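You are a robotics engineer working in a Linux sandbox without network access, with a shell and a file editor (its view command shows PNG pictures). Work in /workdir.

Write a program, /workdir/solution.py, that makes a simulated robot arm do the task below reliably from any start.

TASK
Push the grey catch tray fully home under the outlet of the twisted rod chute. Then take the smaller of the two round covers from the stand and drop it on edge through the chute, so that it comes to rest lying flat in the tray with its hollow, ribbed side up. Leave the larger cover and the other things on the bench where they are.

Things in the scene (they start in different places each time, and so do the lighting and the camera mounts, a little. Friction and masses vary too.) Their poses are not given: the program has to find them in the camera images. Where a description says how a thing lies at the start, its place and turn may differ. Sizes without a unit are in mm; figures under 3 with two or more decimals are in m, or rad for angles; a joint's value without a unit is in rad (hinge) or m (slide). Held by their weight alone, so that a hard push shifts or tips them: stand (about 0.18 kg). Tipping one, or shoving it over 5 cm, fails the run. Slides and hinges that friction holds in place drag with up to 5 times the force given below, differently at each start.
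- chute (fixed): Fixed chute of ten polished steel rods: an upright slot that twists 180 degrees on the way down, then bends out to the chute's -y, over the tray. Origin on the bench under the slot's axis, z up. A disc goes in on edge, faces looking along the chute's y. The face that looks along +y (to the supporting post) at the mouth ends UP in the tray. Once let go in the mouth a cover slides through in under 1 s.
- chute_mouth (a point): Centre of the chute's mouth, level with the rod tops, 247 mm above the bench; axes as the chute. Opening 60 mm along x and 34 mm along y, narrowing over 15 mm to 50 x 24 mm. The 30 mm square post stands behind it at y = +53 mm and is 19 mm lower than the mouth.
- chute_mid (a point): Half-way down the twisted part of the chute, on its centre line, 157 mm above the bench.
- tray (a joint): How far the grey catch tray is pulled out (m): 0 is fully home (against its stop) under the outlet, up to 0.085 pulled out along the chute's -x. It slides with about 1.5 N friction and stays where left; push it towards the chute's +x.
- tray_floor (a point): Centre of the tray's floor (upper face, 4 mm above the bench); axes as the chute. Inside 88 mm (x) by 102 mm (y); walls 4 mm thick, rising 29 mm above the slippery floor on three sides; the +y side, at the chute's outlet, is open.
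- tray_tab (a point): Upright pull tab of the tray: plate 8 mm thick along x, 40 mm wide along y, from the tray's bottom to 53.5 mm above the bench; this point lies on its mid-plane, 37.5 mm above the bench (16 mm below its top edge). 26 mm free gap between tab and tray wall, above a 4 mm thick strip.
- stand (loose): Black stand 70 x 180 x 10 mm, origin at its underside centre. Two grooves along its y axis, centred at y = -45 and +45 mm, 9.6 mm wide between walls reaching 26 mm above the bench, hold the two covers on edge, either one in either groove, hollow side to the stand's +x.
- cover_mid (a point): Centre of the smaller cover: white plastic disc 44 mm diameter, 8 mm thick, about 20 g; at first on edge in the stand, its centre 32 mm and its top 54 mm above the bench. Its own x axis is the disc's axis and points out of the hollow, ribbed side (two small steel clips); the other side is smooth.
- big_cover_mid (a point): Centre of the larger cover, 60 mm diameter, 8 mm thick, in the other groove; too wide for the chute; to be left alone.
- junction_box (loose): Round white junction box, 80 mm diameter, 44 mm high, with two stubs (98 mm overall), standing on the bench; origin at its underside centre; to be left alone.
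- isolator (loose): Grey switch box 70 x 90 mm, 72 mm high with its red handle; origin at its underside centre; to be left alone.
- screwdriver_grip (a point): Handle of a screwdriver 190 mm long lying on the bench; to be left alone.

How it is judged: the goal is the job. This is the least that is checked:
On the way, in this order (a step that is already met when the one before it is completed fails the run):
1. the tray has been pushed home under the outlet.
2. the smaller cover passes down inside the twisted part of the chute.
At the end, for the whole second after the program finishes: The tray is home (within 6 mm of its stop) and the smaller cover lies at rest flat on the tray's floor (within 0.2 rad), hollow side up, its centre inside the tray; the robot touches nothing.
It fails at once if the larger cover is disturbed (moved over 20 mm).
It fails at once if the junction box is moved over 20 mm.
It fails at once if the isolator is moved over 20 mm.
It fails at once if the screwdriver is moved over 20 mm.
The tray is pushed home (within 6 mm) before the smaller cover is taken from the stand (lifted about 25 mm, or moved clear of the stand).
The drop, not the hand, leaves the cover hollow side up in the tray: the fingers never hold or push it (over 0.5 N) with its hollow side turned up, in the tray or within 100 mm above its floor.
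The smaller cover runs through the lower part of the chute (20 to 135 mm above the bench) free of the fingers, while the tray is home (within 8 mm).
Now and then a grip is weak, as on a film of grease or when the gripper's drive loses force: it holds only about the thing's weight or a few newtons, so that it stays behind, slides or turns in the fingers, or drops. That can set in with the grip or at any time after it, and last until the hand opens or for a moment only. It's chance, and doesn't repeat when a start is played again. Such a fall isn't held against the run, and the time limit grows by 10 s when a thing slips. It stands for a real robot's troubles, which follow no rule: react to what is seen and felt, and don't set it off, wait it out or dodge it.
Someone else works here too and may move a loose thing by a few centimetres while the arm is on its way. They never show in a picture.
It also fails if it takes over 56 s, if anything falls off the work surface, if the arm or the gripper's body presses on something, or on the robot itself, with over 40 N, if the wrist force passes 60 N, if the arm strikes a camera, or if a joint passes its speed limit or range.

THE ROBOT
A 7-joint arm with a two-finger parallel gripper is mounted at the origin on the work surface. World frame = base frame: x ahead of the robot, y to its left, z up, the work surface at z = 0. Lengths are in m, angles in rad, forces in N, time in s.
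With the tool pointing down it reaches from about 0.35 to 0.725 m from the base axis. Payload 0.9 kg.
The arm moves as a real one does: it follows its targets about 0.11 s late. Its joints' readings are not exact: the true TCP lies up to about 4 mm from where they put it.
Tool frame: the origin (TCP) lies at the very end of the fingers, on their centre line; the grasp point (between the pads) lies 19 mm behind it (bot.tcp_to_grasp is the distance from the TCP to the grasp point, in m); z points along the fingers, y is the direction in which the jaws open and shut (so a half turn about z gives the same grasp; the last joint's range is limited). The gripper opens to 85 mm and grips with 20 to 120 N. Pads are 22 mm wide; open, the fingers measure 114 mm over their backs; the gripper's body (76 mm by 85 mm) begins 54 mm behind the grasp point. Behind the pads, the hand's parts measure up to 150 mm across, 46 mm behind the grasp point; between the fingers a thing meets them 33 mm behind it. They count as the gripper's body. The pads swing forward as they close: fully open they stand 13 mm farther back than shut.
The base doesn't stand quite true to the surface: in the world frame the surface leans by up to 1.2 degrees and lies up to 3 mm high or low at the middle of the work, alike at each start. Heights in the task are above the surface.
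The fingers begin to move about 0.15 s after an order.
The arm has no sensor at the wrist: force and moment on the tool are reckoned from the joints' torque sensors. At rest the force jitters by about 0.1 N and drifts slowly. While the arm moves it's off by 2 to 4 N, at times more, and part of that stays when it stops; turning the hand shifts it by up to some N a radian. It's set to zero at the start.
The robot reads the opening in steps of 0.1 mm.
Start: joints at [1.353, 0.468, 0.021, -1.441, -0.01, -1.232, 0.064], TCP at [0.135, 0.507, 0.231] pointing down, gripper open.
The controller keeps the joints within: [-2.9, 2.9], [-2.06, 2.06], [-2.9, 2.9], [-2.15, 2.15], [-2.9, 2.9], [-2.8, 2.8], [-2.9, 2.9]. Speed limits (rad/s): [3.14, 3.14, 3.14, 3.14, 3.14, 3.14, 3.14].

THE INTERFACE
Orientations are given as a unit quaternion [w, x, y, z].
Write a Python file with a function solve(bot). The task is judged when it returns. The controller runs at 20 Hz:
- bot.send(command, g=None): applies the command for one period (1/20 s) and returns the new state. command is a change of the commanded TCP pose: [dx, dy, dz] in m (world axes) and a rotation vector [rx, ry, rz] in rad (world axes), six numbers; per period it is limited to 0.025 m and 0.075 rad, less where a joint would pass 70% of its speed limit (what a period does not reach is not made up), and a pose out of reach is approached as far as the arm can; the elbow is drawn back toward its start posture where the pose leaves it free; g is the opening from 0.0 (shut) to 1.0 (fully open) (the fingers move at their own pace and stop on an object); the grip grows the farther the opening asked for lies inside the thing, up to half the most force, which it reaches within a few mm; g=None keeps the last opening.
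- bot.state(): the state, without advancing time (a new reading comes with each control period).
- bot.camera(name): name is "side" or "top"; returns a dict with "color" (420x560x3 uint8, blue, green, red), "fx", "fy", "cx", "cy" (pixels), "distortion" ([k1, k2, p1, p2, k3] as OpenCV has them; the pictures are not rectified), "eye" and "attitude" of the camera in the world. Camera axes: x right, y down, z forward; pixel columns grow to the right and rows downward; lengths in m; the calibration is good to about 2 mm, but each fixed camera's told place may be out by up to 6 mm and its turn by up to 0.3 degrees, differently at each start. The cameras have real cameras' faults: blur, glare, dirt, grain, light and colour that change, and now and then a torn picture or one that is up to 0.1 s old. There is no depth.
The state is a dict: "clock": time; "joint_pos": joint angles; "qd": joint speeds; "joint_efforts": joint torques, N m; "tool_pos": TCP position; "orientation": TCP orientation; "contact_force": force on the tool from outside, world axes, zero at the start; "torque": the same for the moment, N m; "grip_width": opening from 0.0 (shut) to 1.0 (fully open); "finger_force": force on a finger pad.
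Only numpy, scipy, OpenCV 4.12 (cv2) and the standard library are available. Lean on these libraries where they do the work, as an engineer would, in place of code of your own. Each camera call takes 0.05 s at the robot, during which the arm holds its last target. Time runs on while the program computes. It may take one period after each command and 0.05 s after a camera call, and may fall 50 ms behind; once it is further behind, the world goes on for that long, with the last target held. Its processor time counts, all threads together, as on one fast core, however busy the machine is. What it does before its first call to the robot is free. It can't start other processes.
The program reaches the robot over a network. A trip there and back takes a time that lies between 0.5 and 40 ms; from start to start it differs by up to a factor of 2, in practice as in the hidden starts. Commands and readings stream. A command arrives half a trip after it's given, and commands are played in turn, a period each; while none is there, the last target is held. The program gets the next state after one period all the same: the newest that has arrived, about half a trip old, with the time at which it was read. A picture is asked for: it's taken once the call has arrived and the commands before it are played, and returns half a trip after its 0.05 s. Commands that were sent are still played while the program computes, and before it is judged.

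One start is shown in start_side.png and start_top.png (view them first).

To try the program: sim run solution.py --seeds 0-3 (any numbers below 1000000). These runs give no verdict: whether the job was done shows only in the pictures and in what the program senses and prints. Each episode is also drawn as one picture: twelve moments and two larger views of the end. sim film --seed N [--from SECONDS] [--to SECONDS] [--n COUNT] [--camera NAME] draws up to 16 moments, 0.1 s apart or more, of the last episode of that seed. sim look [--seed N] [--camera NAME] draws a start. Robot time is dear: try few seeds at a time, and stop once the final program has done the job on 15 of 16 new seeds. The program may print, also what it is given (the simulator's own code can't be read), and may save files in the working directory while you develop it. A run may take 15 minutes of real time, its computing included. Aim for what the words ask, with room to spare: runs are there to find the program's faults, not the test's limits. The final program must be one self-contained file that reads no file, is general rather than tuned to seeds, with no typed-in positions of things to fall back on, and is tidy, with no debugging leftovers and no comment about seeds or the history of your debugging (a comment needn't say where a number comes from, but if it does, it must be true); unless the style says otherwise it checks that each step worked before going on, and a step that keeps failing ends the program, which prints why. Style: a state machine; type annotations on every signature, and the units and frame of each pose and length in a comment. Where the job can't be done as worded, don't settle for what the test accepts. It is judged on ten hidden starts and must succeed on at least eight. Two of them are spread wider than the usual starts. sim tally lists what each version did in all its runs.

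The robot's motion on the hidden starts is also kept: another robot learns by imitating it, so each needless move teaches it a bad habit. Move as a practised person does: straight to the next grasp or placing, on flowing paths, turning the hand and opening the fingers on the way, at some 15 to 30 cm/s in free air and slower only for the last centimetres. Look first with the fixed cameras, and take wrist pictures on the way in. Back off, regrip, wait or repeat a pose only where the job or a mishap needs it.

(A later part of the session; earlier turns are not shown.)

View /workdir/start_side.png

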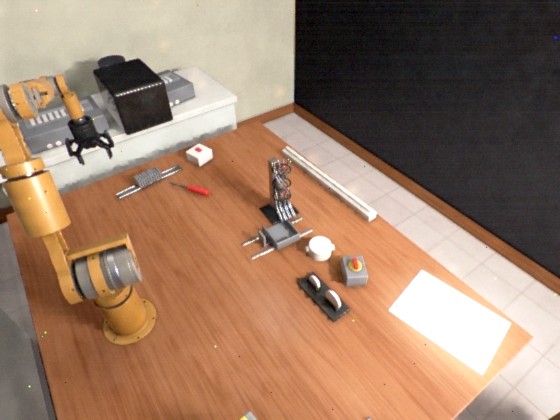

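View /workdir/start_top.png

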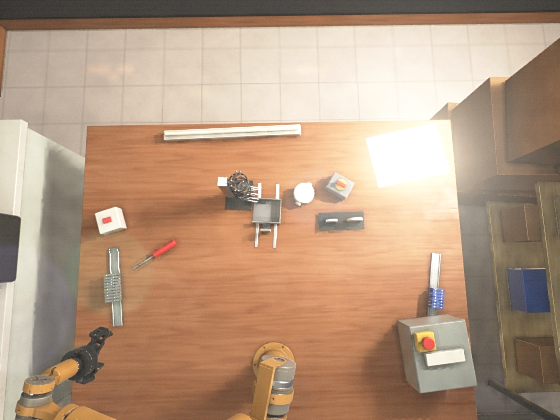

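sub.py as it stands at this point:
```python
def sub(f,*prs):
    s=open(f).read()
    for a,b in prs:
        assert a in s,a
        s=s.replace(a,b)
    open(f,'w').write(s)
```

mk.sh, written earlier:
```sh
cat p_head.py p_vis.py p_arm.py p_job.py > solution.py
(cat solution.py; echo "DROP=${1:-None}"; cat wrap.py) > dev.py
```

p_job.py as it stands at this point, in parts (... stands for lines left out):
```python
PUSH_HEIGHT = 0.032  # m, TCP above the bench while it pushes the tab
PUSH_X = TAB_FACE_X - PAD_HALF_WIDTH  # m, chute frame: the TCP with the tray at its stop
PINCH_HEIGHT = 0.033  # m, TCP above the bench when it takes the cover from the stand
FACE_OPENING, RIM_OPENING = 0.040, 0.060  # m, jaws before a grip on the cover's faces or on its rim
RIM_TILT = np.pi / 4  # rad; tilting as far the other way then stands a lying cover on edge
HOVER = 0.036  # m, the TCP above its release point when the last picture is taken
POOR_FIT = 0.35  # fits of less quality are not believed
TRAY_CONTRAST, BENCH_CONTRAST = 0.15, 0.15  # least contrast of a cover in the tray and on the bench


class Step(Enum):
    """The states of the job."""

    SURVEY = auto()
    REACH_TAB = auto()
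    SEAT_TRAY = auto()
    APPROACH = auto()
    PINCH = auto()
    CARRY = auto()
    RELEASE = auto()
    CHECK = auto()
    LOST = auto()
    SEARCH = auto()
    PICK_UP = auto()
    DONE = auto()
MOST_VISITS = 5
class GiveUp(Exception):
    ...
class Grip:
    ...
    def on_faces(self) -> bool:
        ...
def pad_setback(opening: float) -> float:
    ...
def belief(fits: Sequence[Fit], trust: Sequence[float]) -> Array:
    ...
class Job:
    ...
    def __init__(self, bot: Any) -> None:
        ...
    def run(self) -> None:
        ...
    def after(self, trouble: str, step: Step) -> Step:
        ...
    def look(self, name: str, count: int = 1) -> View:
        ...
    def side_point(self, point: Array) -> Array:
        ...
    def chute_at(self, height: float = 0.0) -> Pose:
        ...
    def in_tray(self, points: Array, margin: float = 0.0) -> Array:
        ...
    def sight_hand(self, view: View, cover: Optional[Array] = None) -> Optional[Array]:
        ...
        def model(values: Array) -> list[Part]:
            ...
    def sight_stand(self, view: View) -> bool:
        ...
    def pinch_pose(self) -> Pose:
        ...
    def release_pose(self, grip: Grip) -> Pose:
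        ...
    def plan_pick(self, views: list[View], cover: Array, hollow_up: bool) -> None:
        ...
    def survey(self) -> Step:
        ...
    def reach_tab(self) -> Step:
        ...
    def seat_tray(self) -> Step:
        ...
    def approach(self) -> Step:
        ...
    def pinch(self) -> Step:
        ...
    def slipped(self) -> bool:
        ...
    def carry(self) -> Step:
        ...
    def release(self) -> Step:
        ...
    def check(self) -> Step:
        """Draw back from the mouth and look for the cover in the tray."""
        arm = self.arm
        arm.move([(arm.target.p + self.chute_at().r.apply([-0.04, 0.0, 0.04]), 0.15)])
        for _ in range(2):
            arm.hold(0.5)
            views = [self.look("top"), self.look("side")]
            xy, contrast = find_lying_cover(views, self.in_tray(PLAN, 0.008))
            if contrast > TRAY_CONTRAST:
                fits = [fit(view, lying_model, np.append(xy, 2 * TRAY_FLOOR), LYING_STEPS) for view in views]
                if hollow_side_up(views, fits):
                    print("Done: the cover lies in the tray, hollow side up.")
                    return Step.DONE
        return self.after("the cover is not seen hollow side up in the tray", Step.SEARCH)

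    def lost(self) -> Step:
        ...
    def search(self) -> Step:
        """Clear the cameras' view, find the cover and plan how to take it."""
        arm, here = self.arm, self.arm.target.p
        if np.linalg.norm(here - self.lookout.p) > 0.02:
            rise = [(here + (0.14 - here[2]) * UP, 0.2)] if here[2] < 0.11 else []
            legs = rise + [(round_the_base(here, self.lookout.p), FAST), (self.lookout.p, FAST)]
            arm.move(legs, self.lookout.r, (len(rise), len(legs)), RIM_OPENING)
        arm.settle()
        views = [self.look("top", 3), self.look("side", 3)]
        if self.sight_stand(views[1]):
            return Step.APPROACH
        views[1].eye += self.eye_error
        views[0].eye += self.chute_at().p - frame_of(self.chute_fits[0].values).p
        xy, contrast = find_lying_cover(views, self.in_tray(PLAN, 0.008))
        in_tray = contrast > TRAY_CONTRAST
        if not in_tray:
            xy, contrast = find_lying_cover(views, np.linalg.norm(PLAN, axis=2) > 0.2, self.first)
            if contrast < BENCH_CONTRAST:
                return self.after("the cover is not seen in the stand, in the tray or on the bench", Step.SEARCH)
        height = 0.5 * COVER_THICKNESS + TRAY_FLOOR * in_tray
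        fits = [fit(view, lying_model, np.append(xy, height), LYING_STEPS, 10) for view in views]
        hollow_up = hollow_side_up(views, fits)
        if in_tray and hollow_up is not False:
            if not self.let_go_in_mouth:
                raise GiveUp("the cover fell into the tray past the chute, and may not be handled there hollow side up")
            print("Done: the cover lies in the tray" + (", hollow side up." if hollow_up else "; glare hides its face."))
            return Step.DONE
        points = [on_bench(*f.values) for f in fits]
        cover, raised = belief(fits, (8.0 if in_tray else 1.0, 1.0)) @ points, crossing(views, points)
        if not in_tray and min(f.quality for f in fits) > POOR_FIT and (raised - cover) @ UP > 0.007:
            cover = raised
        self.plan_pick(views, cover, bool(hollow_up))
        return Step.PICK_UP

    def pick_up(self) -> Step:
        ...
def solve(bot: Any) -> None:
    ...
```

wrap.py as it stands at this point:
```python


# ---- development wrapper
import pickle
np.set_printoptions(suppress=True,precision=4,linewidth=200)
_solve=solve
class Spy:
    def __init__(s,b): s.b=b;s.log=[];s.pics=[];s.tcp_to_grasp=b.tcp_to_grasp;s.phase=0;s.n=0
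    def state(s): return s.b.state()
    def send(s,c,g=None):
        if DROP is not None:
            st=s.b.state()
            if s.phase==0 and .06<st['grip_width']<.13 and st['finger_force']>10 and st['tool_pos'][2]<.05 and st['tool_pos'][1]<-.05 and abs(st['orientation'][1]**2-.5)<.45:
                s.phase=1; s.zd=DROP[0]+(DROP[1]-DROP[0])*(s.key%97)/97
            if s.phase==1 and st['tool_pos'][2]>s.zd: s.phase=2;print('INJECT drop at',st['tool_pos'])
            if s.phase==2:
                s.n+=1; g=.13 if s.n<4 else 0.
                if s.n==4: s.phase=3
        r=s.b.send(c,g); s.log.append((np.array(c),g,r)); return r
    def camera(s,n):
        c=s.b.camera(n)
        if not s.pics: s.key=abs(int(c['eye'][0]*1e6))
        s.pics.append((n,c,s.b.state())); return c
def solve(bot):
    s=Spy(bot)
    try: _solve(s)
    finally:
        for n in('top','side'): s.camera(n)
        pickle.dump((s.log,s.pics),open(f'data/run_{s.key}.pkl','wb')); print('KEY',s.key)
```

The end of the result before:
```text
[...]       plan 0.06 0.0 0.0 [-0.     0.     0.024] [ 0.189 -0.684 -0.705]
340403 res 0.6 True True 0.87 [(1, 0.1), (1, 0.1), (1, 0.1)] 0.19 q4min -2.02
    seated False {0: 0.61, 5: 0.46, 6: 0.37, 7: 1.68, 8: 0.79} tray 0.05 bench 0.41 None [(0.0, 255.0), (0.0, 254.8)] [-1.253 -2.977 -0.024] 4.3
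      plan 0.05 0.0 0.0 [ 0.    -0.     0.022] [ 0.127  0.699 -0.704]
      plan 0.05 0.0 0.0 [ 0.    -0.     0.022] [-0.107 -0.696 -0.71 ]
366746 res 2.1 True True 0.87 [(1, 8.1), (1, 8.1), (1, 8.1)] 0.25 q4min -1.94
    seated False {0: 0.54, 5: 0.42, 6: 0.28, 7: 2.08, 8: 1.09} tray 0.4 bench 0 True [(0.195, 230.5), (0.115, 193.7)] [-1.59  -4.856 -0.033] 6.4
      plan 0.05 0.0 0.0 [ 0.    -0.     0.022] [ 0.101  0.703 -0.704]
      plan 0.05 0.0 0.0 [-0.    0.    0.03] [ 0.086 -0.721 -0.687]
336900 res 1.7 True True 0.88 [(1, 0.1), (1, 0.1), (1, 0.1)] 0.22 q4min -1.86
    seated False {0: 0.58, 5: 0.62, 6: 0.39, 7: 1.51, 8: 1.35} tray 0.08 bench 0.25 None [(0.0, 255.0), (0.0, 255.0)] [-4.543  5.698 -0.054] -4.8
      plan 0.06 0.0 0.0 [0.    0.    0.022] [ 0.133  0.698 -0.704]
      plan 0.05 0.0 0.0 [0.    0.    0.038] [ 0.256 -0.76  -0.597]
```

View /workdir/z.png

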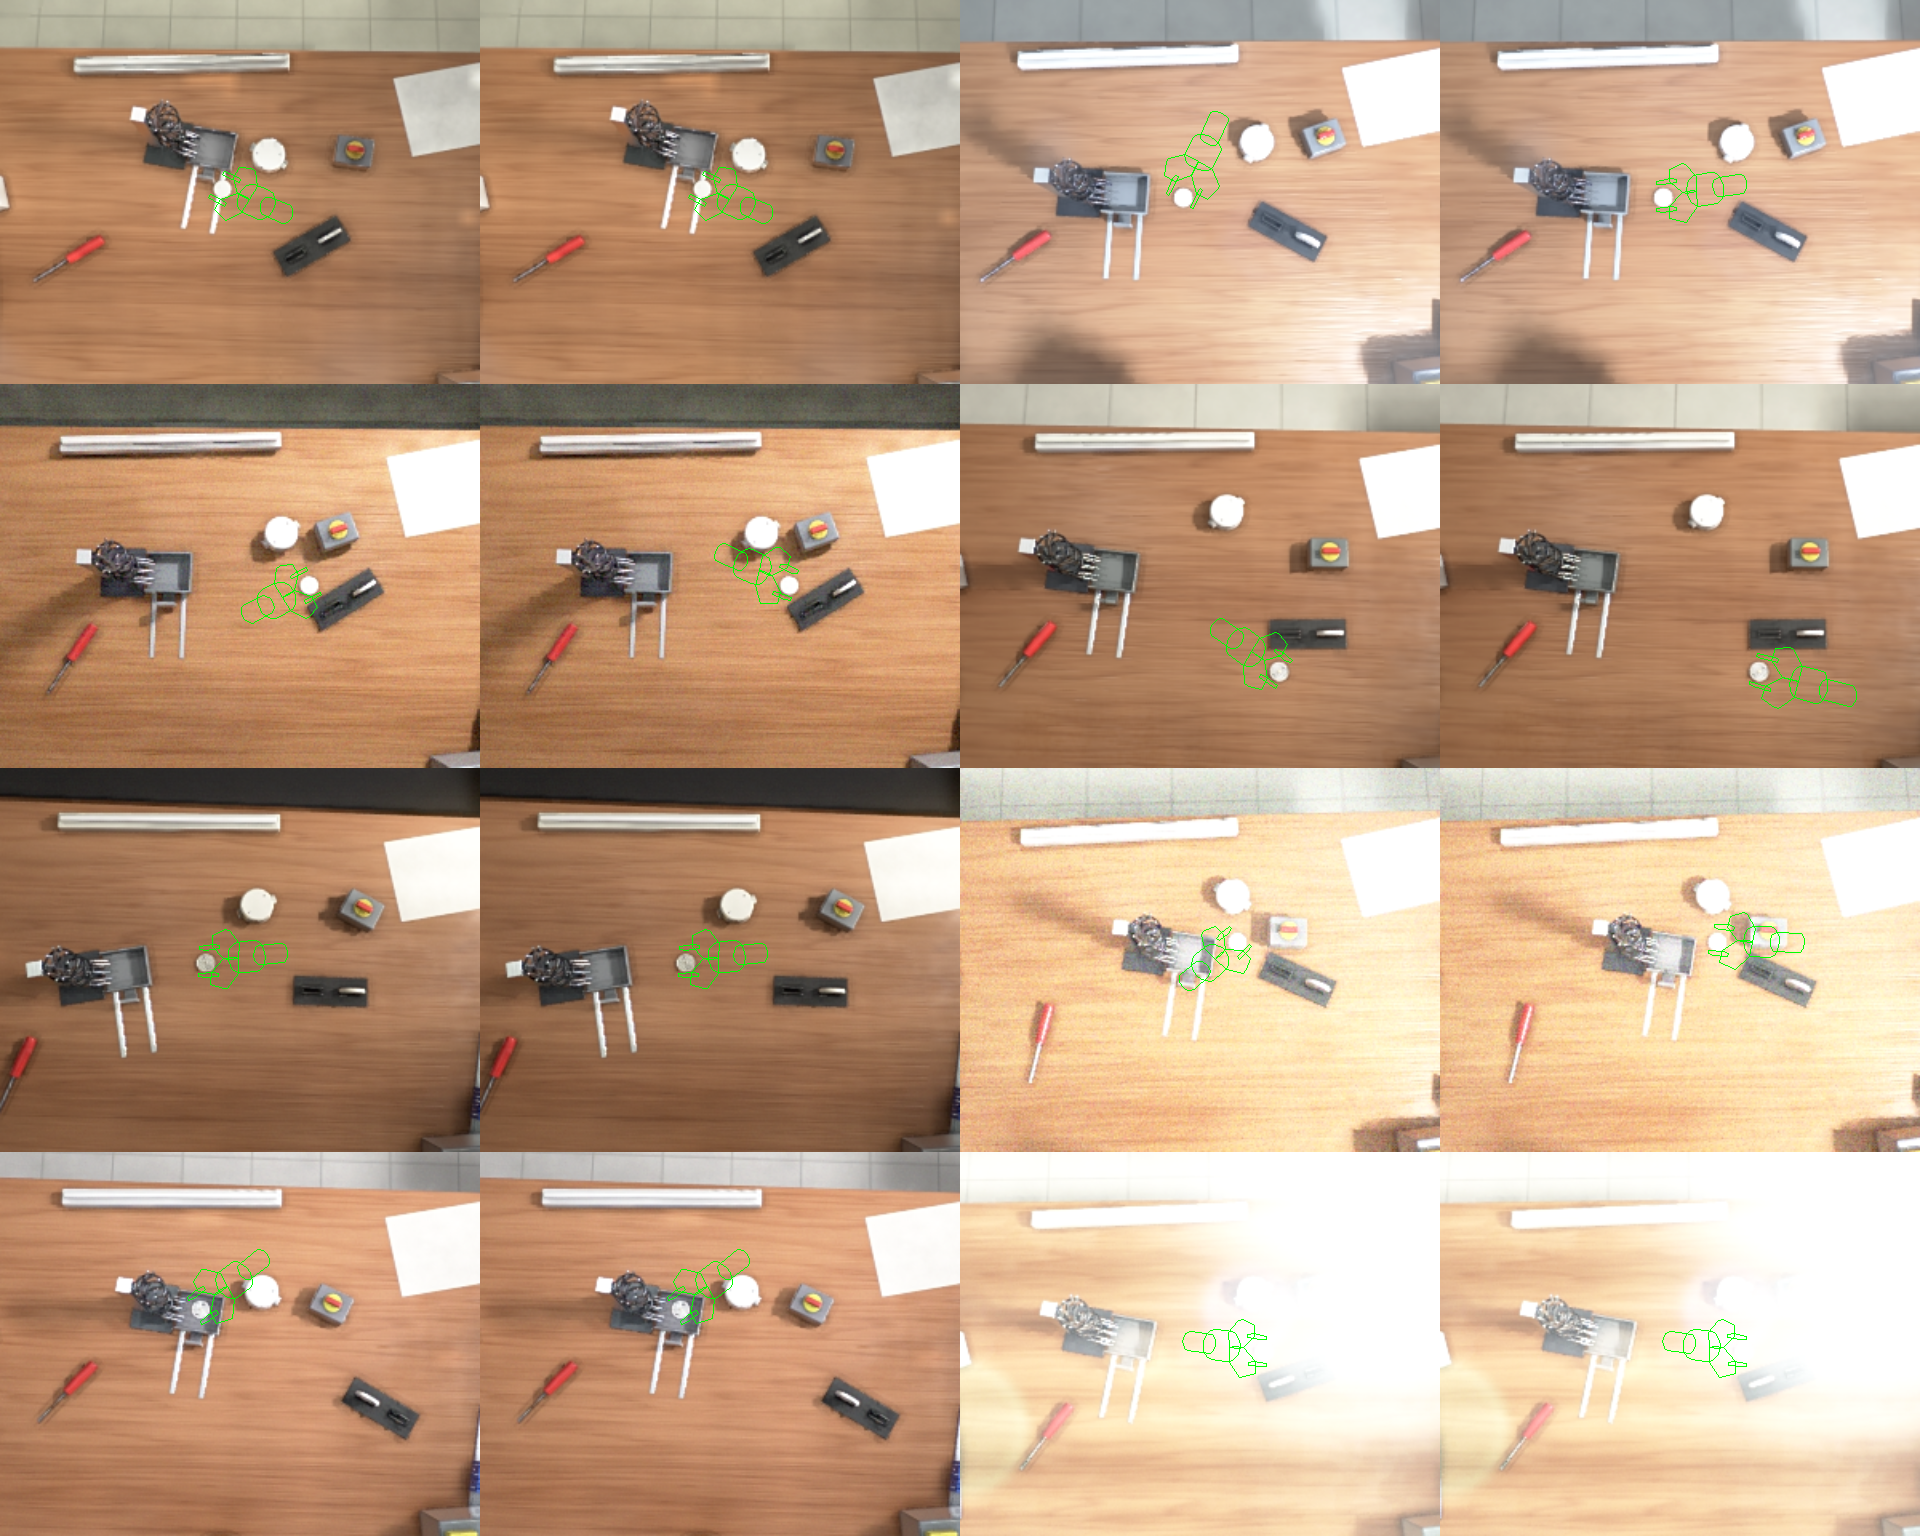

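```bash
cd /workdir; python3 - <<'E'
from sub import sub
sub('p_job.py',("""        xy, contrast = find_lying_cover(views, self.in_tray(PLAN, 0.008))
        in_tray = contrast > TRAY_CONTRAST
        if not in_tray:
            xy, contrast = find_lying_cover(views, np.linalg.norm(PLAN, axis=2) > 0.2, self.first)
            if contrast < BENCH_CONTRAST:
                return self.after("the cover is not seen in the stand, in the tray or on the bench", Step.SEARCH)
""","""        tray = self.in_tray(PLAN, 0.008)
        xy, contrast = max(find_lying_cover(views, tray),
                           find_lying_cover(views, ~tray & (np.linalg.norm(PLAN, axis=2) > 0.2), self.first),
                           key=lambda found: found[1])
        if contrast < FAINT_COVER:
            return self.after("the cover is not seen in the stand, in the tray or on the bench", Step.SEARCH)
        in_tray = bool(self.in_tray(on_bench(*xy)))
"""),("TRAY_CONTRAST, BENCH_CONTRAST = 0.15, 0.15  # least contrast of a cover in the tray and on the bench","FAINT_COVER = 0.17  # discs of less contrast are not taken for the cover"),("TRAY_CONTRAST","FAINT_COVER"))
s=open('wrap.py').read()
s=s.replace("def solve(bot):","""def _trace(name):
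    f=getattr(Job,name)
    def g(self):
        r=f(self); T.append(f"{name}@{self.bot.state()['clock']:.1f}")
        if name=='seat_tray': self.stop,st=None,self.stop; T.append('res%.1f'%(1000*(self.chute_at().local(st)[0]-PUSH_X)) if st is not None else ''); self.stop=st; T.append(str((self.eye_error*1000).round(1)))
        if name=='carry': T.append(str((self.eye_error*1000).round(1))+str((self.grip.centre*1000).round(1))+str(self.grip.hollow.round(1)))
        if name=='pick_up': T.append('w%.1f'%(self.arm.opening*1000)+str(((self.arm.pose.p-self.pick.p)*1000).round(1)))
        return r
    setattr(Job,name,g)
T=[]
for _s in Step:
    if _s is not Step.DONE: _trace(_s.name.lower())
def solve(bot):""").replace("print('KEY',s.key)","print('KEY',s.key,*T)")
open('wrap.py','w').write(s)
E
sh mk.sh "(.055,.28)"; sim run dev.py --seeds 5-8
```

```text
seed 5: ran (56.49 s, 1.84 s of it while the program computed)
  peaks (forces smoothed over 0.04 s; joint_speed as a share of its limit): {'wrist_N': 49.36, 'joint_speed': 0.48}
  printed:
    INJECT drop at [ 0.4737 -0.1212  0.1553]
    11.1 s: the cover slipped out on the way
    22.0 s: no firm grip on the lying cover
    32.7 s: the cover slipped out on the way
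    52.1 s: the cover is not seen hollow side up in the tray
    Done: the cover lies in the tray, hollow side up.
    KEY 340221 survey@1.3 reach_tab@4.1 seat_tray@5.8 res0.1 [ 0.4 -2.  -1.6] approach@8.4 pinch@9.6 carry@11.1 [ 0.4 -2.  -1.6][0. 0. 1.][ 0. -1.  0.] lost@11.5 search@15.0 pick_up@22.0 w59.9[-0.8  0.6  5. ] search@26.5 pick_up@32.5 w39.6[0.3 0.8 6.3] carry@32.7 [ 0.4 -2.  -1.6][ 8.9  0.  -4.5][-0.7 -0.  -0.7] lost@33.1 search@37.2 pick_up@44.4 w40.6[-0.3  0.4 -1.6] carry@49.0 [ 0.4 -2.  -1.6][ 8.9  0.  -4.5][0.7 0.  0.7] release@50.1 check@52.1 search@55.0
seed 6: ran (31.08 s, 1.11 s of it while the program computed)
  peaks (forces smoothed over 0.04 s; joint_speed as a share of its limit): {'wrist_N': 26.11, 'joint_speed': 0.31}
  printed:
    INJECT drop at [ 0.4859 -0.2444  0.0702]
    10.9 s: the cover slipped out on the way
    Done: the cover lies in the tray, hollow side up.
    KEY 367344 survey@1.2 reach_tab@4.6 seat_tray@6.3 res0.4 [-3.5 -2.3 -3.7] approach@8.8 pinch@10.0 carry@10.9 [-3.5 -2.3 -3.7][0. 0. 1.][ 0. -1.  0.] lost@11.2 search@15.5 pick_up@23.6 w39.4[ 0.3  0.4 -4.6] carry@27.2 [-3.5 -2.3 -3.7][ 8.9 -0.  -4.5][0.7 0.  0.7] release@28.3 check@29.6
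seed 7: ran (30.5 s, 1.08 s of it while the program computed)
  peaks (forces smoothed over 0.04 s; joint_speed as a share of its limit): {'wrist_N': 24.98, 'joint_speed': 0.47}
  printed:
    INJECT drop at [ 0.4247 -0.2145  0.0672]
    10.7 s: the cover slipped out on the way
    Done: the cover lies in the tray, hollow side up.
    KEY 327186 survey@1.3 reach_tab@4.1 seat_tray@6.0 res1.9 [ 3.3 -3.1 -1.7] approach@8.6 pinch@9.8 carry@10.7 [ 3.3 -3.1 -1.7][0. 0. 1.][ 0. -1.  0.] lost@11.1 search@15.3 pick_up@22.5 w40.6[ 0.9  0.1 -1.9] carry@26.5 [ 3.3 -3.1 -1.7][ 8.9 -0.  -4.5][-0.7 -0.  -0.7] release@27.7 check@29.0
seed 8: ran (29.21 s, 1.11 s of it while the program computed)
  peaks (forces smoothed over 0.04 s; joint_speed as a share of its limit): {'wrist_N': 19.29, 'joint_speed': 0.31}
  printed:
    INJECT drop at [ 0.4802 -0.1571  0.139 ]
    11.1 s: the cover slipped out on the way
    Done: the cover lies in the tray, hollow side up.
    KEY 362136 survey@1.2 reach_tab@4.3 seat_tray@5.9 res1.4 [-0.9  4.   3.6] approach@8.6 pinch@9.8 carry@11.1 [-0.9  4.   3.6][0. 0. 1.][ 0. -1.  0.] lost@11.5 search@15.3 pick_up@22.2 w40.7[ 0.6 -0.3 -1.9] carry@25.3 [-0.9  4.   3.6][ 8.9 -0.  -4.5][0.7 0.  0.7] release@26.4 check@27.7
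seed 5 drawn, picture: /workdir/pics/film_27_5.png
seed 6 drawn, picture: /workdir/pics/film_27_6.png
seed 7 drawn, picture: /workdir/pics/film_27_7.png
seed 8 drawn, picture: /workdir/pics/film_27_8.png
4 run
```

```bash
cd /workdir; cat > lg.py <<'E'
import pickle,sys,numpy as np
np.set_printoptions(suppress=True,precision=1,linewidth=200)
log,pics=pickle.load(open(f'data/run_{sys.argv[1]}.pkl','rb'))
a,b=float(sys.argv[2]),float(sys.argv[3]);st=int(sys.argv[4]) if len(sys.argv)>4 else 1
for c,g,s in [l for l in log if a<l[2]['clock']<b][::st]: print('%.2f'%s['clock'],c[:3]*1000,s['tool_pos']*1000,s['contact_force'],'%.1f %.1f'%(s['grip_width']*85,s['finger_force']),s['joint_pos'])
E
python3 lg.py 340221 19.2 22; python3 lg.py 340221 30 33.2 2; echo;python3 lg.py 340221 42 45 2; sim film --seed 5 --from 19 --to 34 --n 12
```

```text
19.21 [ 0.   0.  -3.4] [478.4 142.7  73.5] [ 2.2 -9.  -2.2] 60.1 0.0 [-0.2  0.7  0.1 -1.8  0.9 -1.   0.8]
19.26 [ 0.   0.  -3.4] [478.3 142.7  69.8] [ 2.2 -9.2 -1.8] 60.1 0.0 [-0.2  0.7  0.1 -1.8  0.9 -1.   0.8]
19.31 [ 0.   0.  -3.4] [478.2 142.7  66.2] [ 3.  -9.6 -2.1] 60.1 0.0 [-0.2  0.7  0.1 -1.8  0.9 -1.   0.8]
19.36 [ 0.   0.  -3.4] [478.2 142.7  62.7] [ 3.6 -9.  -2.7] 60.1 0.0 [-0.2  0.8  0.1 -1.8  0.9 -1.   0.8]
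19.41 [ 0.   0.  -3.4] [478.2 142.7  59.2] [ 4.  -9.5 -2.2] 60.1 0.0 [-0.2  0.8  0.1 -1.8  0.9 -1.   0.8]
19.46 [ 0.   0.  -3.4] [478.2 142.7  55.8] [  4.2 -10.4  -2.5] 60.1 0.0 [-0.2  0.8  0.1 -1.8  0.9 -1.   0.8]
19.51 [ 0.   0.  -3.4] [478.2 142.7  52.3] [  4.2 -10.5  -2.4] 60.1 0.0 [-0.2  0.8  0.1 -1.8  0.9 -1.   0.8]
19.56 [ 0.   0.  -3.4] [478.2 142.6  48.9] [  4.7 -10.8  -1.8] 60.1 0.0 [-0.2  0.8  0.1 -1.8  0.9 -1.   0.8]
19.61 [ 0.   0.  -3.4] [478.2 142.7  45.5] [  4.9 -10.7  -1.8] 60.1 0.0 [-0.2  0.8  0.1 -1.8  0.9 -1.   0.8]
19.66 [ 0.   0.  -3.4] [478.2 142.6  42. ] [  5.1 -10.3  -1.5] 60.1 0.0 [-0.2  0.8  0.1 -1.8  0.9 -0.9  0.7]
19.71 [ 0.   0.  -3.4] [478.2 142.6  38.7] [  5.5 -10.2  -1.6] 60.1 0.0 [-0.2  0.8  0.1 -1.8  0.9 -0.9  0.7]
19.76 [ 0.   0.  -3.4] [478.3 142.6  35.3] [  5.3 -10.   -1.1] 60.1 0.0 [-0.2  0.8  0.1 -1.8  0.9 -0.9  0.7]
19.81 [ 0.   0.  -3.4] [478.3 142.6  31.9] [  5.3 -10.1  -1.5] 60.1 0.0 [-0.2  0.8  0.1 -1.8  0.9 -0.9  0.7]
19.86 [ 0.   0.  -3.4] [478.4 142.6  28.5] [  4.5 -10.1  -1.7] 60.1 0.0 [-0.2  0.8  0.1 -1.8  0.9 -0.9  0.7]
19.91 [ 0.   0.  -2.8] [478.4 142.6  25.1] [  4.5 -10.6  -2. ] 60.1 0.0 [-0.2  0.8  0.1 -1.8  0.9 -0.9  0.7]
19.96 [ 0.   0.  -0.9] [478.5 142.7  21.8] [  4.2 -10.7  -2.1] 60.1 0.0 [-0.2  0.8  0.1 -1.8  0.9 -0.9  0.7]
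20.01 [ 0.   0.  -0.2] [478.5 142.8  18.8] [  4.5 -11.   -2.8] 60.1 0.0 [-0.2  0.8  0.1 -1.8  0.9 -0.9  0.7]
20.06 [ 0.   0.  -0.2] [478.5 142.9  16.9] [  4.  -10.6  -3.1] 60.1 0.0 [-0.2  0.8  0.1 -1.8  0.9 -0.9  0.7]
20.11 [ 0.   0.  -0.5] [478.7 143.1  16. ] [  3.9 -10.5  -2.8] 60.1 0.0 [-0.2  0.8  0.1 -1.8  0.9 -0.9  0.7]
20.16 [ 0.   0.  -0.5] [479.  143.3  15.9] [  3.9 -10.2  -2.6] 60.1 0.0 [-0.2  0.8  0.1 -1.8  0.9 -0.9  0.7]
20.21 [ 0.   0.  -0.5] [479.3 143.3  15.8] [  4.  -10.1  -2.4] 60.1 0.0 [-0.2  0.8  0.1 -1.8  0.9 -0.9  0.7]
20.26 [ 0.   0.  -0.5] [479.3 143.2  15.5] [  3.8 -10.4  -2.3] 60.1 0.0 [-0.2  0.8  0.2 -1.8  0.9 -0.9  0.7]
20.31 [ 0.   0.  -0.5] [479.2 143.2  15. ] [  3.7 -10.2  -2.4] 60.1 0.0 [-0.2  0.8  0.2 -1.8  0.9 -0.9  0.7]
20.36 [ 0.   0.  -0.5] [479.1 143.1  14.5] [  3.5 -10.4  -2.5] 60.1 0.0 [-0.2  0.8  0.2 -1.8  0.9 -0.9  0.7]
20.41 [ 0.   0.  -0.5] [479.1 143.1  13.9] [  3.6 -10.4  -2.6] 60.1 0.0 [-0.2  0.8  0.2 -1.8  0.9 -0.9  0.7]
20.46 [ 0.   0.  -0.5] [479.  143.1  13.3] [  3.8 -10.4  -2.6] 60.1 0.0 [-0.2  0.8  0.2 -1.8  0.9 -0.9  0.7]
20.51 [ 0.   0.  -0.5] [479.  143.   12.8] [  3.9 -10.4  -2.6] 60.1 0.0 [-0.2  0.8  0.2 -1.8  0.9 -0.9  0.7]
20.56 [ 0.   0.  -0.5] [479.  143.   12.3] [  4.2 -10.5  -2.3] 60.1 0.0 [-0.2  0.8  0.2 -1.8  0.9 -0.9  0.7]
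20.61 [ 0.   0.  -0.5] [478.9 143.   11.7] [  4.3 -10.4  -2.4] 60.1 0.0 [-0.2  0.8  0.2 -1.8  0.9 -0.9  0.7]
20.66 [ 0.   0.  -0.5] [478.9 143.   11.2] [  4.  -10.6  -2.3] 60.1 0.0 [-0.2  0.8  0.2 -1.8  0.9 -0.9  0.7]
20.71 [ 0.   0.  -0.5] [478.9 143.   10.7] [  4.  -10.9  -2.3] 60.1 0.0 [-0.2  0.8  0.2 -1.8  0.9 -0.9  0.7]
20.76 [ 0.   0.  -0.5] [478.9 143.   10.2] [  4.1 -10.8  -2.1] 60.1 0.0 [-0.2  0.9  0.2 -1.8  0.9 -0.9  0.7]
20.81 [ 0.   0.  -0.5] [478.9 143.    9.7] [  3.8 -10.8  -2.3] 60.1 0.0 [-0.2  0.9  0.2 -1.8  0.9 -0.9  0.7]
20.86 [ 0.   0.  -0.5] [478.9 143.    9.2] [  3.9 -10.8  -2.1] 60.1 0.0 [-0.2  0.9  0.2 -1.8  0.9 -0.9  0.7]
20.91 [ 0.   0.  -0.5] [478.9 143.    8.7] [  3.8 -10.9  -1.5] 60.1 0.0 [-0.3  0.9  0.2 -1.8  0.9 -0.9  0.7]
20.96 [ 0.   0.  -0.5] [478.9 143.2   8.4] [  3.7 -10.4  -0.5] 60.1 0.0 [-0.3  0.9  0.2 -1.8  0.9 -0.9  0.7]
21.01 [ 0.   0.  -0.5] [478.9 143.5   8.1] [  3.5 -10.5   1.1] 60.1 0.0 [-0.3  0.9  0.2 -1.8  0.9 -0.9  0.7]
21.06 [ 0.   0.  -0.5] [479.  143.6   7.9] [  3.1 -11.    4.2] 60.1 0.0 [-0.3  0.9  0.2 -1.8  0.9 -0.9  0.7]
21.11 [-0.1 -0.   5.6] [479.1 143.8   7.8] [  2.4 -11.4   7.1] 60.1 0.0 [-0.3  0.9  0.2 -1.8  0.9 -0.9  0.7]
21.16 [0. 0. 0.] [479.2 143.9   7.8] [  4.5 -10.9   6.3] 60.1 0.0 [-0.3  0.9  0.2 -1.8  0.9 -0.9  0.7]
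21.21 [0. 0. 0.] [478.8 143.8   8.1] [  4.8 -10.4  -1.3] 60.1 0.0 [-0.3  0.9  0.2 -1.8  0.9 -0.9  0.7]
21.26 [0. 0. 0.] [478.  143.3   8.6] [  4.7 -10.9  -1.4] 60.1 0.0 [-0.3  0.9  0.2 -1.8  0.9 -0.9  0.7]
21.31 [0. 0. 0.] [477.7 143.1   9.1] [  4.6 -11.2  -2. ] 58.6 0.0 [-0.3  0.9  0.2 -1.8  0.9 -0.9  0.7]
21.36 [0. 0. 0.] [478.5 142.6   9.6] [ 11.3 -13.5   4.5] 51.9 3.2 [-0.3  0.8  0.2 -1.8  0.9 -0.9  0.7]
21.41 [0. 0. 0.] [479.4 142.2  10.2] [  9.5 -14.4   4.5] 44.4 2.6 [-0.3  0.8  0.2 -1.8  0.9 -0.9  0.7]
21.46 [0. 0. 0.] [479.7 141.8  10.9] [  3.5 -20.8  13.9] 37.1 24.7 [-0.3  0.8  0.2 -1.8  0.9 -0.9  0.7]
21.51 [0. 0. 0.] [479.8 141.5  11.1] [  5.6 -12.6   0.5] 36.1 60.3 [-0.3  0.8  0.2 -1.8  0.9 -0.9  0.7]
21.56 [0. 0. 0.] [479.8 141.5  11.1] [  5.3 -14.4   3.7] 36.1 60.7 [-0.3  0.8  0.2 -1.8  0.9 -0.9  0.7]
21.61 [0. 0. 0.] [479.8 141.5  11.1] [  5.2 -14.4   3.9] 36.1 60.7 [-0.3  0.8  0.2 -1.8  0.9 -0.9  0.7]
21.66 [0. 0. 0.] [479.8 141.5  11.1] [  5.2 -14.8   4.8] 36.1 60.8 [-0.3  0.8  0.2 -1.8  0.9 -0.9  0.7]
21.71 [0. 0. 0.] [479.8 141.6  11.1] [  5.  -14.9   5.3] 36.1 60.8 [-0.3  0.8  0.2 -1.8  0.9 -0.9  0.7]
21.76 [0. 0. 0.] [479.7 141.6  10.9] [ 7.2 -7.4 -5. ] 37.6 18.4 [-0.3  0.8  0.2 -1.8  0.9 -0.9  0.7]
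21.81 [0. 0. 0.] [479.  142.3  10.8] [  4.1 -10.2  -2.4] 44.4 0.0 [-0.3  0.8  0.2 -1.8  0.9 -0.9  0.7]
21.86 [0. 0. 0.] [478.1 143.   10.8] [  4.9 -10.3  -2.3] 51.7 0.0 [-0.3  0.8  0.2 -1.8  0.9 -0.9  0.7]
21.91 [0. 0. 0.] [477.9 143.2  10.8] [  4.9 -10.3  -2.2] 58.8 0.0 [-0.3  0.8  0.2 -1.8  0.9 -0.8  0.7]
21.96 [0. 0. 0.] [478.  143.2  10.7] [  5.2 -10.4  -2.4] 59.9 0.0 [-0.3  0.8  0.2 -1.8  0.9 -0.8  0.7]
30.03 [ 0.   0.  -3.4] [480.7 144.7  89.2] [ 4.9 -9.4 -1.3] 60.1 0.0 [-0.1  0.8  0.1 -1.4  0.6 -1.4  0.8]
30.13 [ 0.   0.  -3.4] [481.2 144.7  84.3] [ 5.4 -8.8 -2. ] 60.1 0.0 [-0.1  0.9  0.1 -1.4  0.6 -1.4  0.8]
30.23 [ 0.   0.  -3.4] [480.8 144.7  76.9] [ 5.5 -9.  -2.5] 60.1 0.0 [-0.1  0.9  0.1 -1.4  0.6 -1.3  0.8]
30.33 [ 0.   0.  -3.4] [480.6 144.7  69.6] [ 6.4 -7.7 -3. ] 60.1 0.0 [-0.1  0.9  0.1 -1.4  0.6 -1.3  0.8]
30.43 [ 0.   0.  -3.4] [480.6 144.7  62.6] [ 7.  -7.9 -2.7] 60.1 0.0 [-0.1  0.9  0.1 -1.4  0.6 -1.3  0.8]
30.53 [ 0.   0.  -3.4] [480.7 144.7  55.8] [ 7.4 -7.5 -2.7] 60.1 0.0 [-0.1  0.9  0.2 -1.4  0.6 -1.3  0.8]
30.63 [ 0.   0.  -3.4] [480.8 144.7  49. ] [ 6.9 -7.8 -2.4] 60.1 0.0 [-0.1  0.9  0.2 -1.4  0.6 -1.3  0.8]
30.73 [ 0.   0.  -3.4] [480.8 144.8  42.3] [ 6.6 -7.2 -1.4] 60.1 0.8 [-0.1  0.9  0.2 -1.4  0.6 -1.3  0.7]
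30.83 [ 0.   0.  -3.4] [481.  144.8  35.5] [ 6.7 -7.6 -3.2] 60.1 0.0 [-0.1  0.9  0.2 -1.4  0.5 -1.3  0.7]
30.93 [ 0.   0.  -3.4] [481.1 144.8  28.7] [ 7.  -8.  -4.6] 60.1 0.0 [-0.1  0.9  0.2 -1.4  0.5 -1.3  0.7]
31.03 [ 0.   0.  -0.9] [481.1 144.8  22. ] [ 7.9 -7.3 -3.8] 60.1 0.0 [-0.1  0.9  0.2 -1.4  0.5 -1.2  0.7]
31.13 [ 0.   0.  -0.2] [481.  144.8  16.9] [ 6.9 -7.6 -4.4] 60.1 0.0 [-0.1  1.   0.2 -1.4  0.5 -1.2  0.7]
31.23 [ 0.   0.  -0.5] [481.  144.9  15.7] [ 6.7 -7.7 -3.6] 60.1 0.0 [-0.2  1.   0.2 -1.4  0.5 -1.2  0.7]
31.33 [ 0.   0.  -0.5] [481.3 144.8  15.3] [ 6.6 -7.6 -3.1] 60.1 0.0 [-0.2  1.   0.2 -1.4  0.5 -1.2  0.7]
31.43 [ 0.   0.  -0.5] [481.4 144.8  14.4] [ 6.7 -7.5 -3.7] 60.1 0.0 [-0.2  1.   0.2 -1.4  0.5 -1.2  0.7]
31.53 [ 0.   0.  -0.5] [481.3 144.8  13.2] [ 6.7 -8.  -3.5] 60.1 0.0 [-0.2  1.   0.2 -1.4  0.5 -1.2  0.7]
31.63 [ 0.   0.  -0.5] [481.3 144.8  12.2] [ 6.5 -8.  -3.7] 60.1 0.0 [-0.2  1.   0.2 -1.4  0.5 -1.2  0.7]
31.73 [ 0.   0.  -0.5] [481.3 144.8  11.2] [ 6.4 -8.1 -3.7] 60.1 0.0 [-0.2  1.   0.2 -1.4  0.5 -1.2  0.8]
31.83 [ 0.   0.  -0.5] [481.3 144.8  10.2] [ 6.4 -8.3 -3.5] 60.1 0.0 [-0.2  1.   0.2 -1.4  0.5 -1.2  0.8]
31.93 [ 0.   0.  -0.5] [481.4 144.8   9.3] [ 6.5 -8.5 -2.4] 60.1 0.8 [-0.2  1.   0.2 -1.4  0.5 -1.2  0.8]
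32.03 [-0.1 -0.   5.3] [481.3 145.    9.1] [ 6.4 -9.9  3.8] 60.1 3.7 [-0.2  1.   0.2 -1.4  0.5 -1.2  0.8]
32.13 [0. 0. 0.] [481.  145.1   9.3] [ 6.6 -8.5 -3.1] 60.1 0.2 [-0.2  1.   0.2 -1.4  0.5 -1.2  0.8]
32.23 [0. 0. 0.] [480.3 144.9  10.2] [ 6.5 -8.1 -3.6] 58.6 0.0 [-0.2  1.   0.2 -1.4  0.5 -1.2  0.8]
32.33 [0. 0. 0.] [481.  145.3  11.2] [11.2 -4.7  0.5] 44.4 5.4 [-0.2  1.   0.3 -1.4  0.5 -1.2  0.8]
32.43 [0. 0. 0.] [481.5 145.3  12. ] [ 8.8 -7.  -5.4] 39.6 54.7 [-0.2  1.   0.3 -1.4  0.5 -1.2  0.8]
32.53 [-0. -0.  1.] [481.5 145.3  12. ] [ 9.1 -6.6 -6.3] 39.6 54.5 [-0.2  1.   0.3 -1.4  0.5 -1.2  0.8]
32.63 [-0.1 -0.   4.9] [481.5 145.2  12.2] [  9.5  -3.7 -15.7] 39.4 54.5 [-0.2  1.   0.3 -1.5  0.5 -1.2  0.8]
32.73 [-0.1 -0.   8.8] [481.8 144.6  13.3] [ 11.4   5.  -52.8] 38.3 58.3 [-0.2  1.   0.3 -1.5  0.5 -1.2  0.8]
32.83 [0. 0. 0.] [479.5 142.9  26.7] [10.6 -8.7 -5.2] 25.5 1.8 [-0.2  0.9  0.3 -1.5  0.5 -1.2  0.8]
32.93 [0. 0. 0.] [480.7 143.9  37.2] [ 7.5 -9.  -4. ] 13.6 0.0 [-0.2  0.9  0.3 -1.5  0.5 -1.2  0.8]
33.03 [0. 0. 0.] [481.1 144.4  38.1] [ 7.3 -8.9 -4.4] 27.9 0.0 [-0.2  0.9  0.3 -1.5  0.5 -1.2  0.8]

42.01 [ 0.   0.  -3.4] [433.1 124.6  31.3] [ 4.1 -9.5 -2.2] 60.1 0.0 [-0.2  0.8  0.1 -1.9  1.  -0.9  0.6]
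42.11 [ 0.   0.  -2.8] [433.2 124.6  24.6] [ 3.5 -9.7 -3. ] 60.1 0.0 [-0.2  0.8  0.1 -1.9  1.  -0.9  0.6]
42.21 [ 0.   0.  -0.2] [433.2 124.7  18.2] [  3.  -10.   -3.2] 60.1 0.0 [-0.2  0.8  0.1 -1.9  1.  -0.9  0.6]
42.31 [ 0.   0.  -0.5] [433.2 124.8  15.3] [  3.  -10.3  -3.4] 60.1 0.0 [-0.2  0.8  0.1 -1.9  1.  -0.9  0.6]
42.41 [ 0.   0.  -0.5] [433.8 124.9  15. ] [  2.9 -10.3  -3.2] 60.1 0.0 [-0.2  0.8  0.1 -1.9  1.  -0.9  0.6]
42.51 [ 0.   0.  -0.5] [434.1 125.1  14.4] [  2.7 -10.4  -3.1] 60.1 0.0 [-0.3  0.8  0.1 -1.9  1.  -0.9  0.6]
42.61 [ 0.   0.  -0.5] [433.8 124.9  13.2] [  2.4 -10.5  -3.1] 60.1 0.0 [-0.3  0.8  0.1 -1.9  1.  -0.9  0.6]
42.71 [ 0.   0.  -0.5] [433.7 124.8  12.1] [  2.3 -10.5  -3. ] 60.1 0.0 [-0.3  0.8  0.1 -1.9  1.  -0.9  0.6]
42.81 [ 0.   0.  -0.5] [433.6 124.8  11.1] [  2.3 -10.1  -2.9] 60.1 0.0 [-0.3  0.8  0.1 -1.9  1.  -0.9  0.6]
42.91 [ 0.   0.  -0.5] [433.6 124.7  10. ] [  2.6 -10.4  -3.5] 60.1 0.0 [-0.3  0.8  0.1 -1.9  1.  -0.9  0.6]
43.01 [ 0.   0.  -0.5] [433.5 124.7   9. ] [  2.6 -10.4  -3.7] 60.1 0.0 [-0.3  0.8  0.1 -1.9  1.  -0.9  0.6]
43.11 [ 0.   0.  -0.5] [433.6 124.7   8. ] [  2.6 -10.4  -3.7] 60.1 0.0 [-0.3  0.8  0.1 -1.9  1.  -0.9  0.6]
43.21 [ 0.   0.  -0.5] [433.5 124.7   7.1] [  2.5 -10.4  -3.9] 60.1 0.0 [-0.3  0.8  0.1 -1.9  1.  -0.9  0.6]
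43.31 [ 0.   0.  -0.5] [433.5 124.7   6.1] [  2.7 -10.6  -4. ] 60.1 0.0 [-0.3  0.8  0.1 -1.9  1.  -0.9  0.6]
43.41 [ 0.   0.  -0.5] [433.5 124.7   5.1] [  2.5 -10.4  -3.9] 60.1 0.0 [-0.3  0.8  0.1 -1.9  1.  -0.9  0.6]
43.51 [ 0.   0.  -0.5] [433.6 124.7   4.1] [  2.6 -10.1  -3.8] 60.1 0.0 [-0.3  0.8  0.1 -1.9  1.  -0.9  0.6]
43.61 [ 0.   0.  -0.5] [433.6 124.7   3.1] [  2.5 -10.   -4. ] 60.1 0.0 [-0.3  0.8  0.1 -1.9  1.  -0.9  0.6]
43.71 [ 0.   0.  -0.5] [433.5 124.8   2.1] [  2.5 -10.1  -4. ] 60.1 0.0 [-0.3  0.8  0.1 -1.9  1.  -0.9  0.6]
43.81 [ 0.   0.  -0.5] [433.6 124.7   1.2] [  2.3 -10.3  -4. ] 60.1 0.0 [-0.3  0.8  0.1 -1.9  1.  -0.8  0.6]
43.91 [ 0.   0.  -0.5] [433.6 124.8   0.4] [  2.2 -13.    1.6] 60.1 2.8 [-0.3  0.8  0.1 -1.9  1.  -0.8  0.6]
44.01 [0. 0. 0.] [433.6 124.8   0.3] [  2.3 -13.1   4.4] 60.1 4.1 [-0.3  0.8  0.2 -1.9  1.  -0.8  0.6]
44.11 [0. 0. 0.] [432.8 124.7   1.2] [  2.5 -10.6  -4.3] 60.1 0.0 [-0.3  0.8  0.2 -1.9  1.  -0.8  0.6]
44.21 [0. 0. 0.] [432.5 125.    2.3] [  3.  -11.   -4.4] 51.7 0.0 [-0.3  0.8  0.2 -1.9  1.  -0.8  0.6]
44.31 [0. 0. 0.] [432.9 125.2   3.3] [  3.  -11.   -4.6] 40.6 60.5 [-0.3  0.8  0.2 -1.9  1.  -0.8  0.6]
44.41 [0. 0. 0.] [433.1 124.8   3.4] [  3.  -11.2  -4.4] 40.6 60.4 [-0.3  0.8  0.2 -1.9  1.  -0.8  0.6]
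44.51 [-0.  -0.   2.9] [433.2 124.8   3.7] [  2.9 -11.3  -4.5] 40.6 60.4 [-0.3  0.8  0.2 -1.9  1.  -0.8  0.6]
44.61 [-0.1 -0.   6.9] [433.4 124.3   5.7] [  3.  -11.   -4.8] 40.6 60.4 [-0.3  0.8  0.2 -1.9  0.9 -0.8  0.6]
44.71 [-0.1 -0.   9.9] [433.4 124.5  15.4] [  4.1 -10.5  -6.2] 40.6 60.4 [-0.3  0.8  0.2 -1.9  0.9 -0.9  0.6]
44.81 [-0.1 -0.   9.9] [433.6 124.8  32.5] [  3.6 -10.6  -4.8] 40.6 60.4 [-0.3  0.8  0.2 -1.9  0.9 -0.9  0.6]
44.91 [-0.1 -0.   9.9] [433.7 124.5  52.3] [  3.2 -10.7  -5.1] 40.6 60.4 [-0.3  0.7  0.2 -1.9  0.9 -0.9  0.7]
picture: /workdir/pics/part_0_5.png
```

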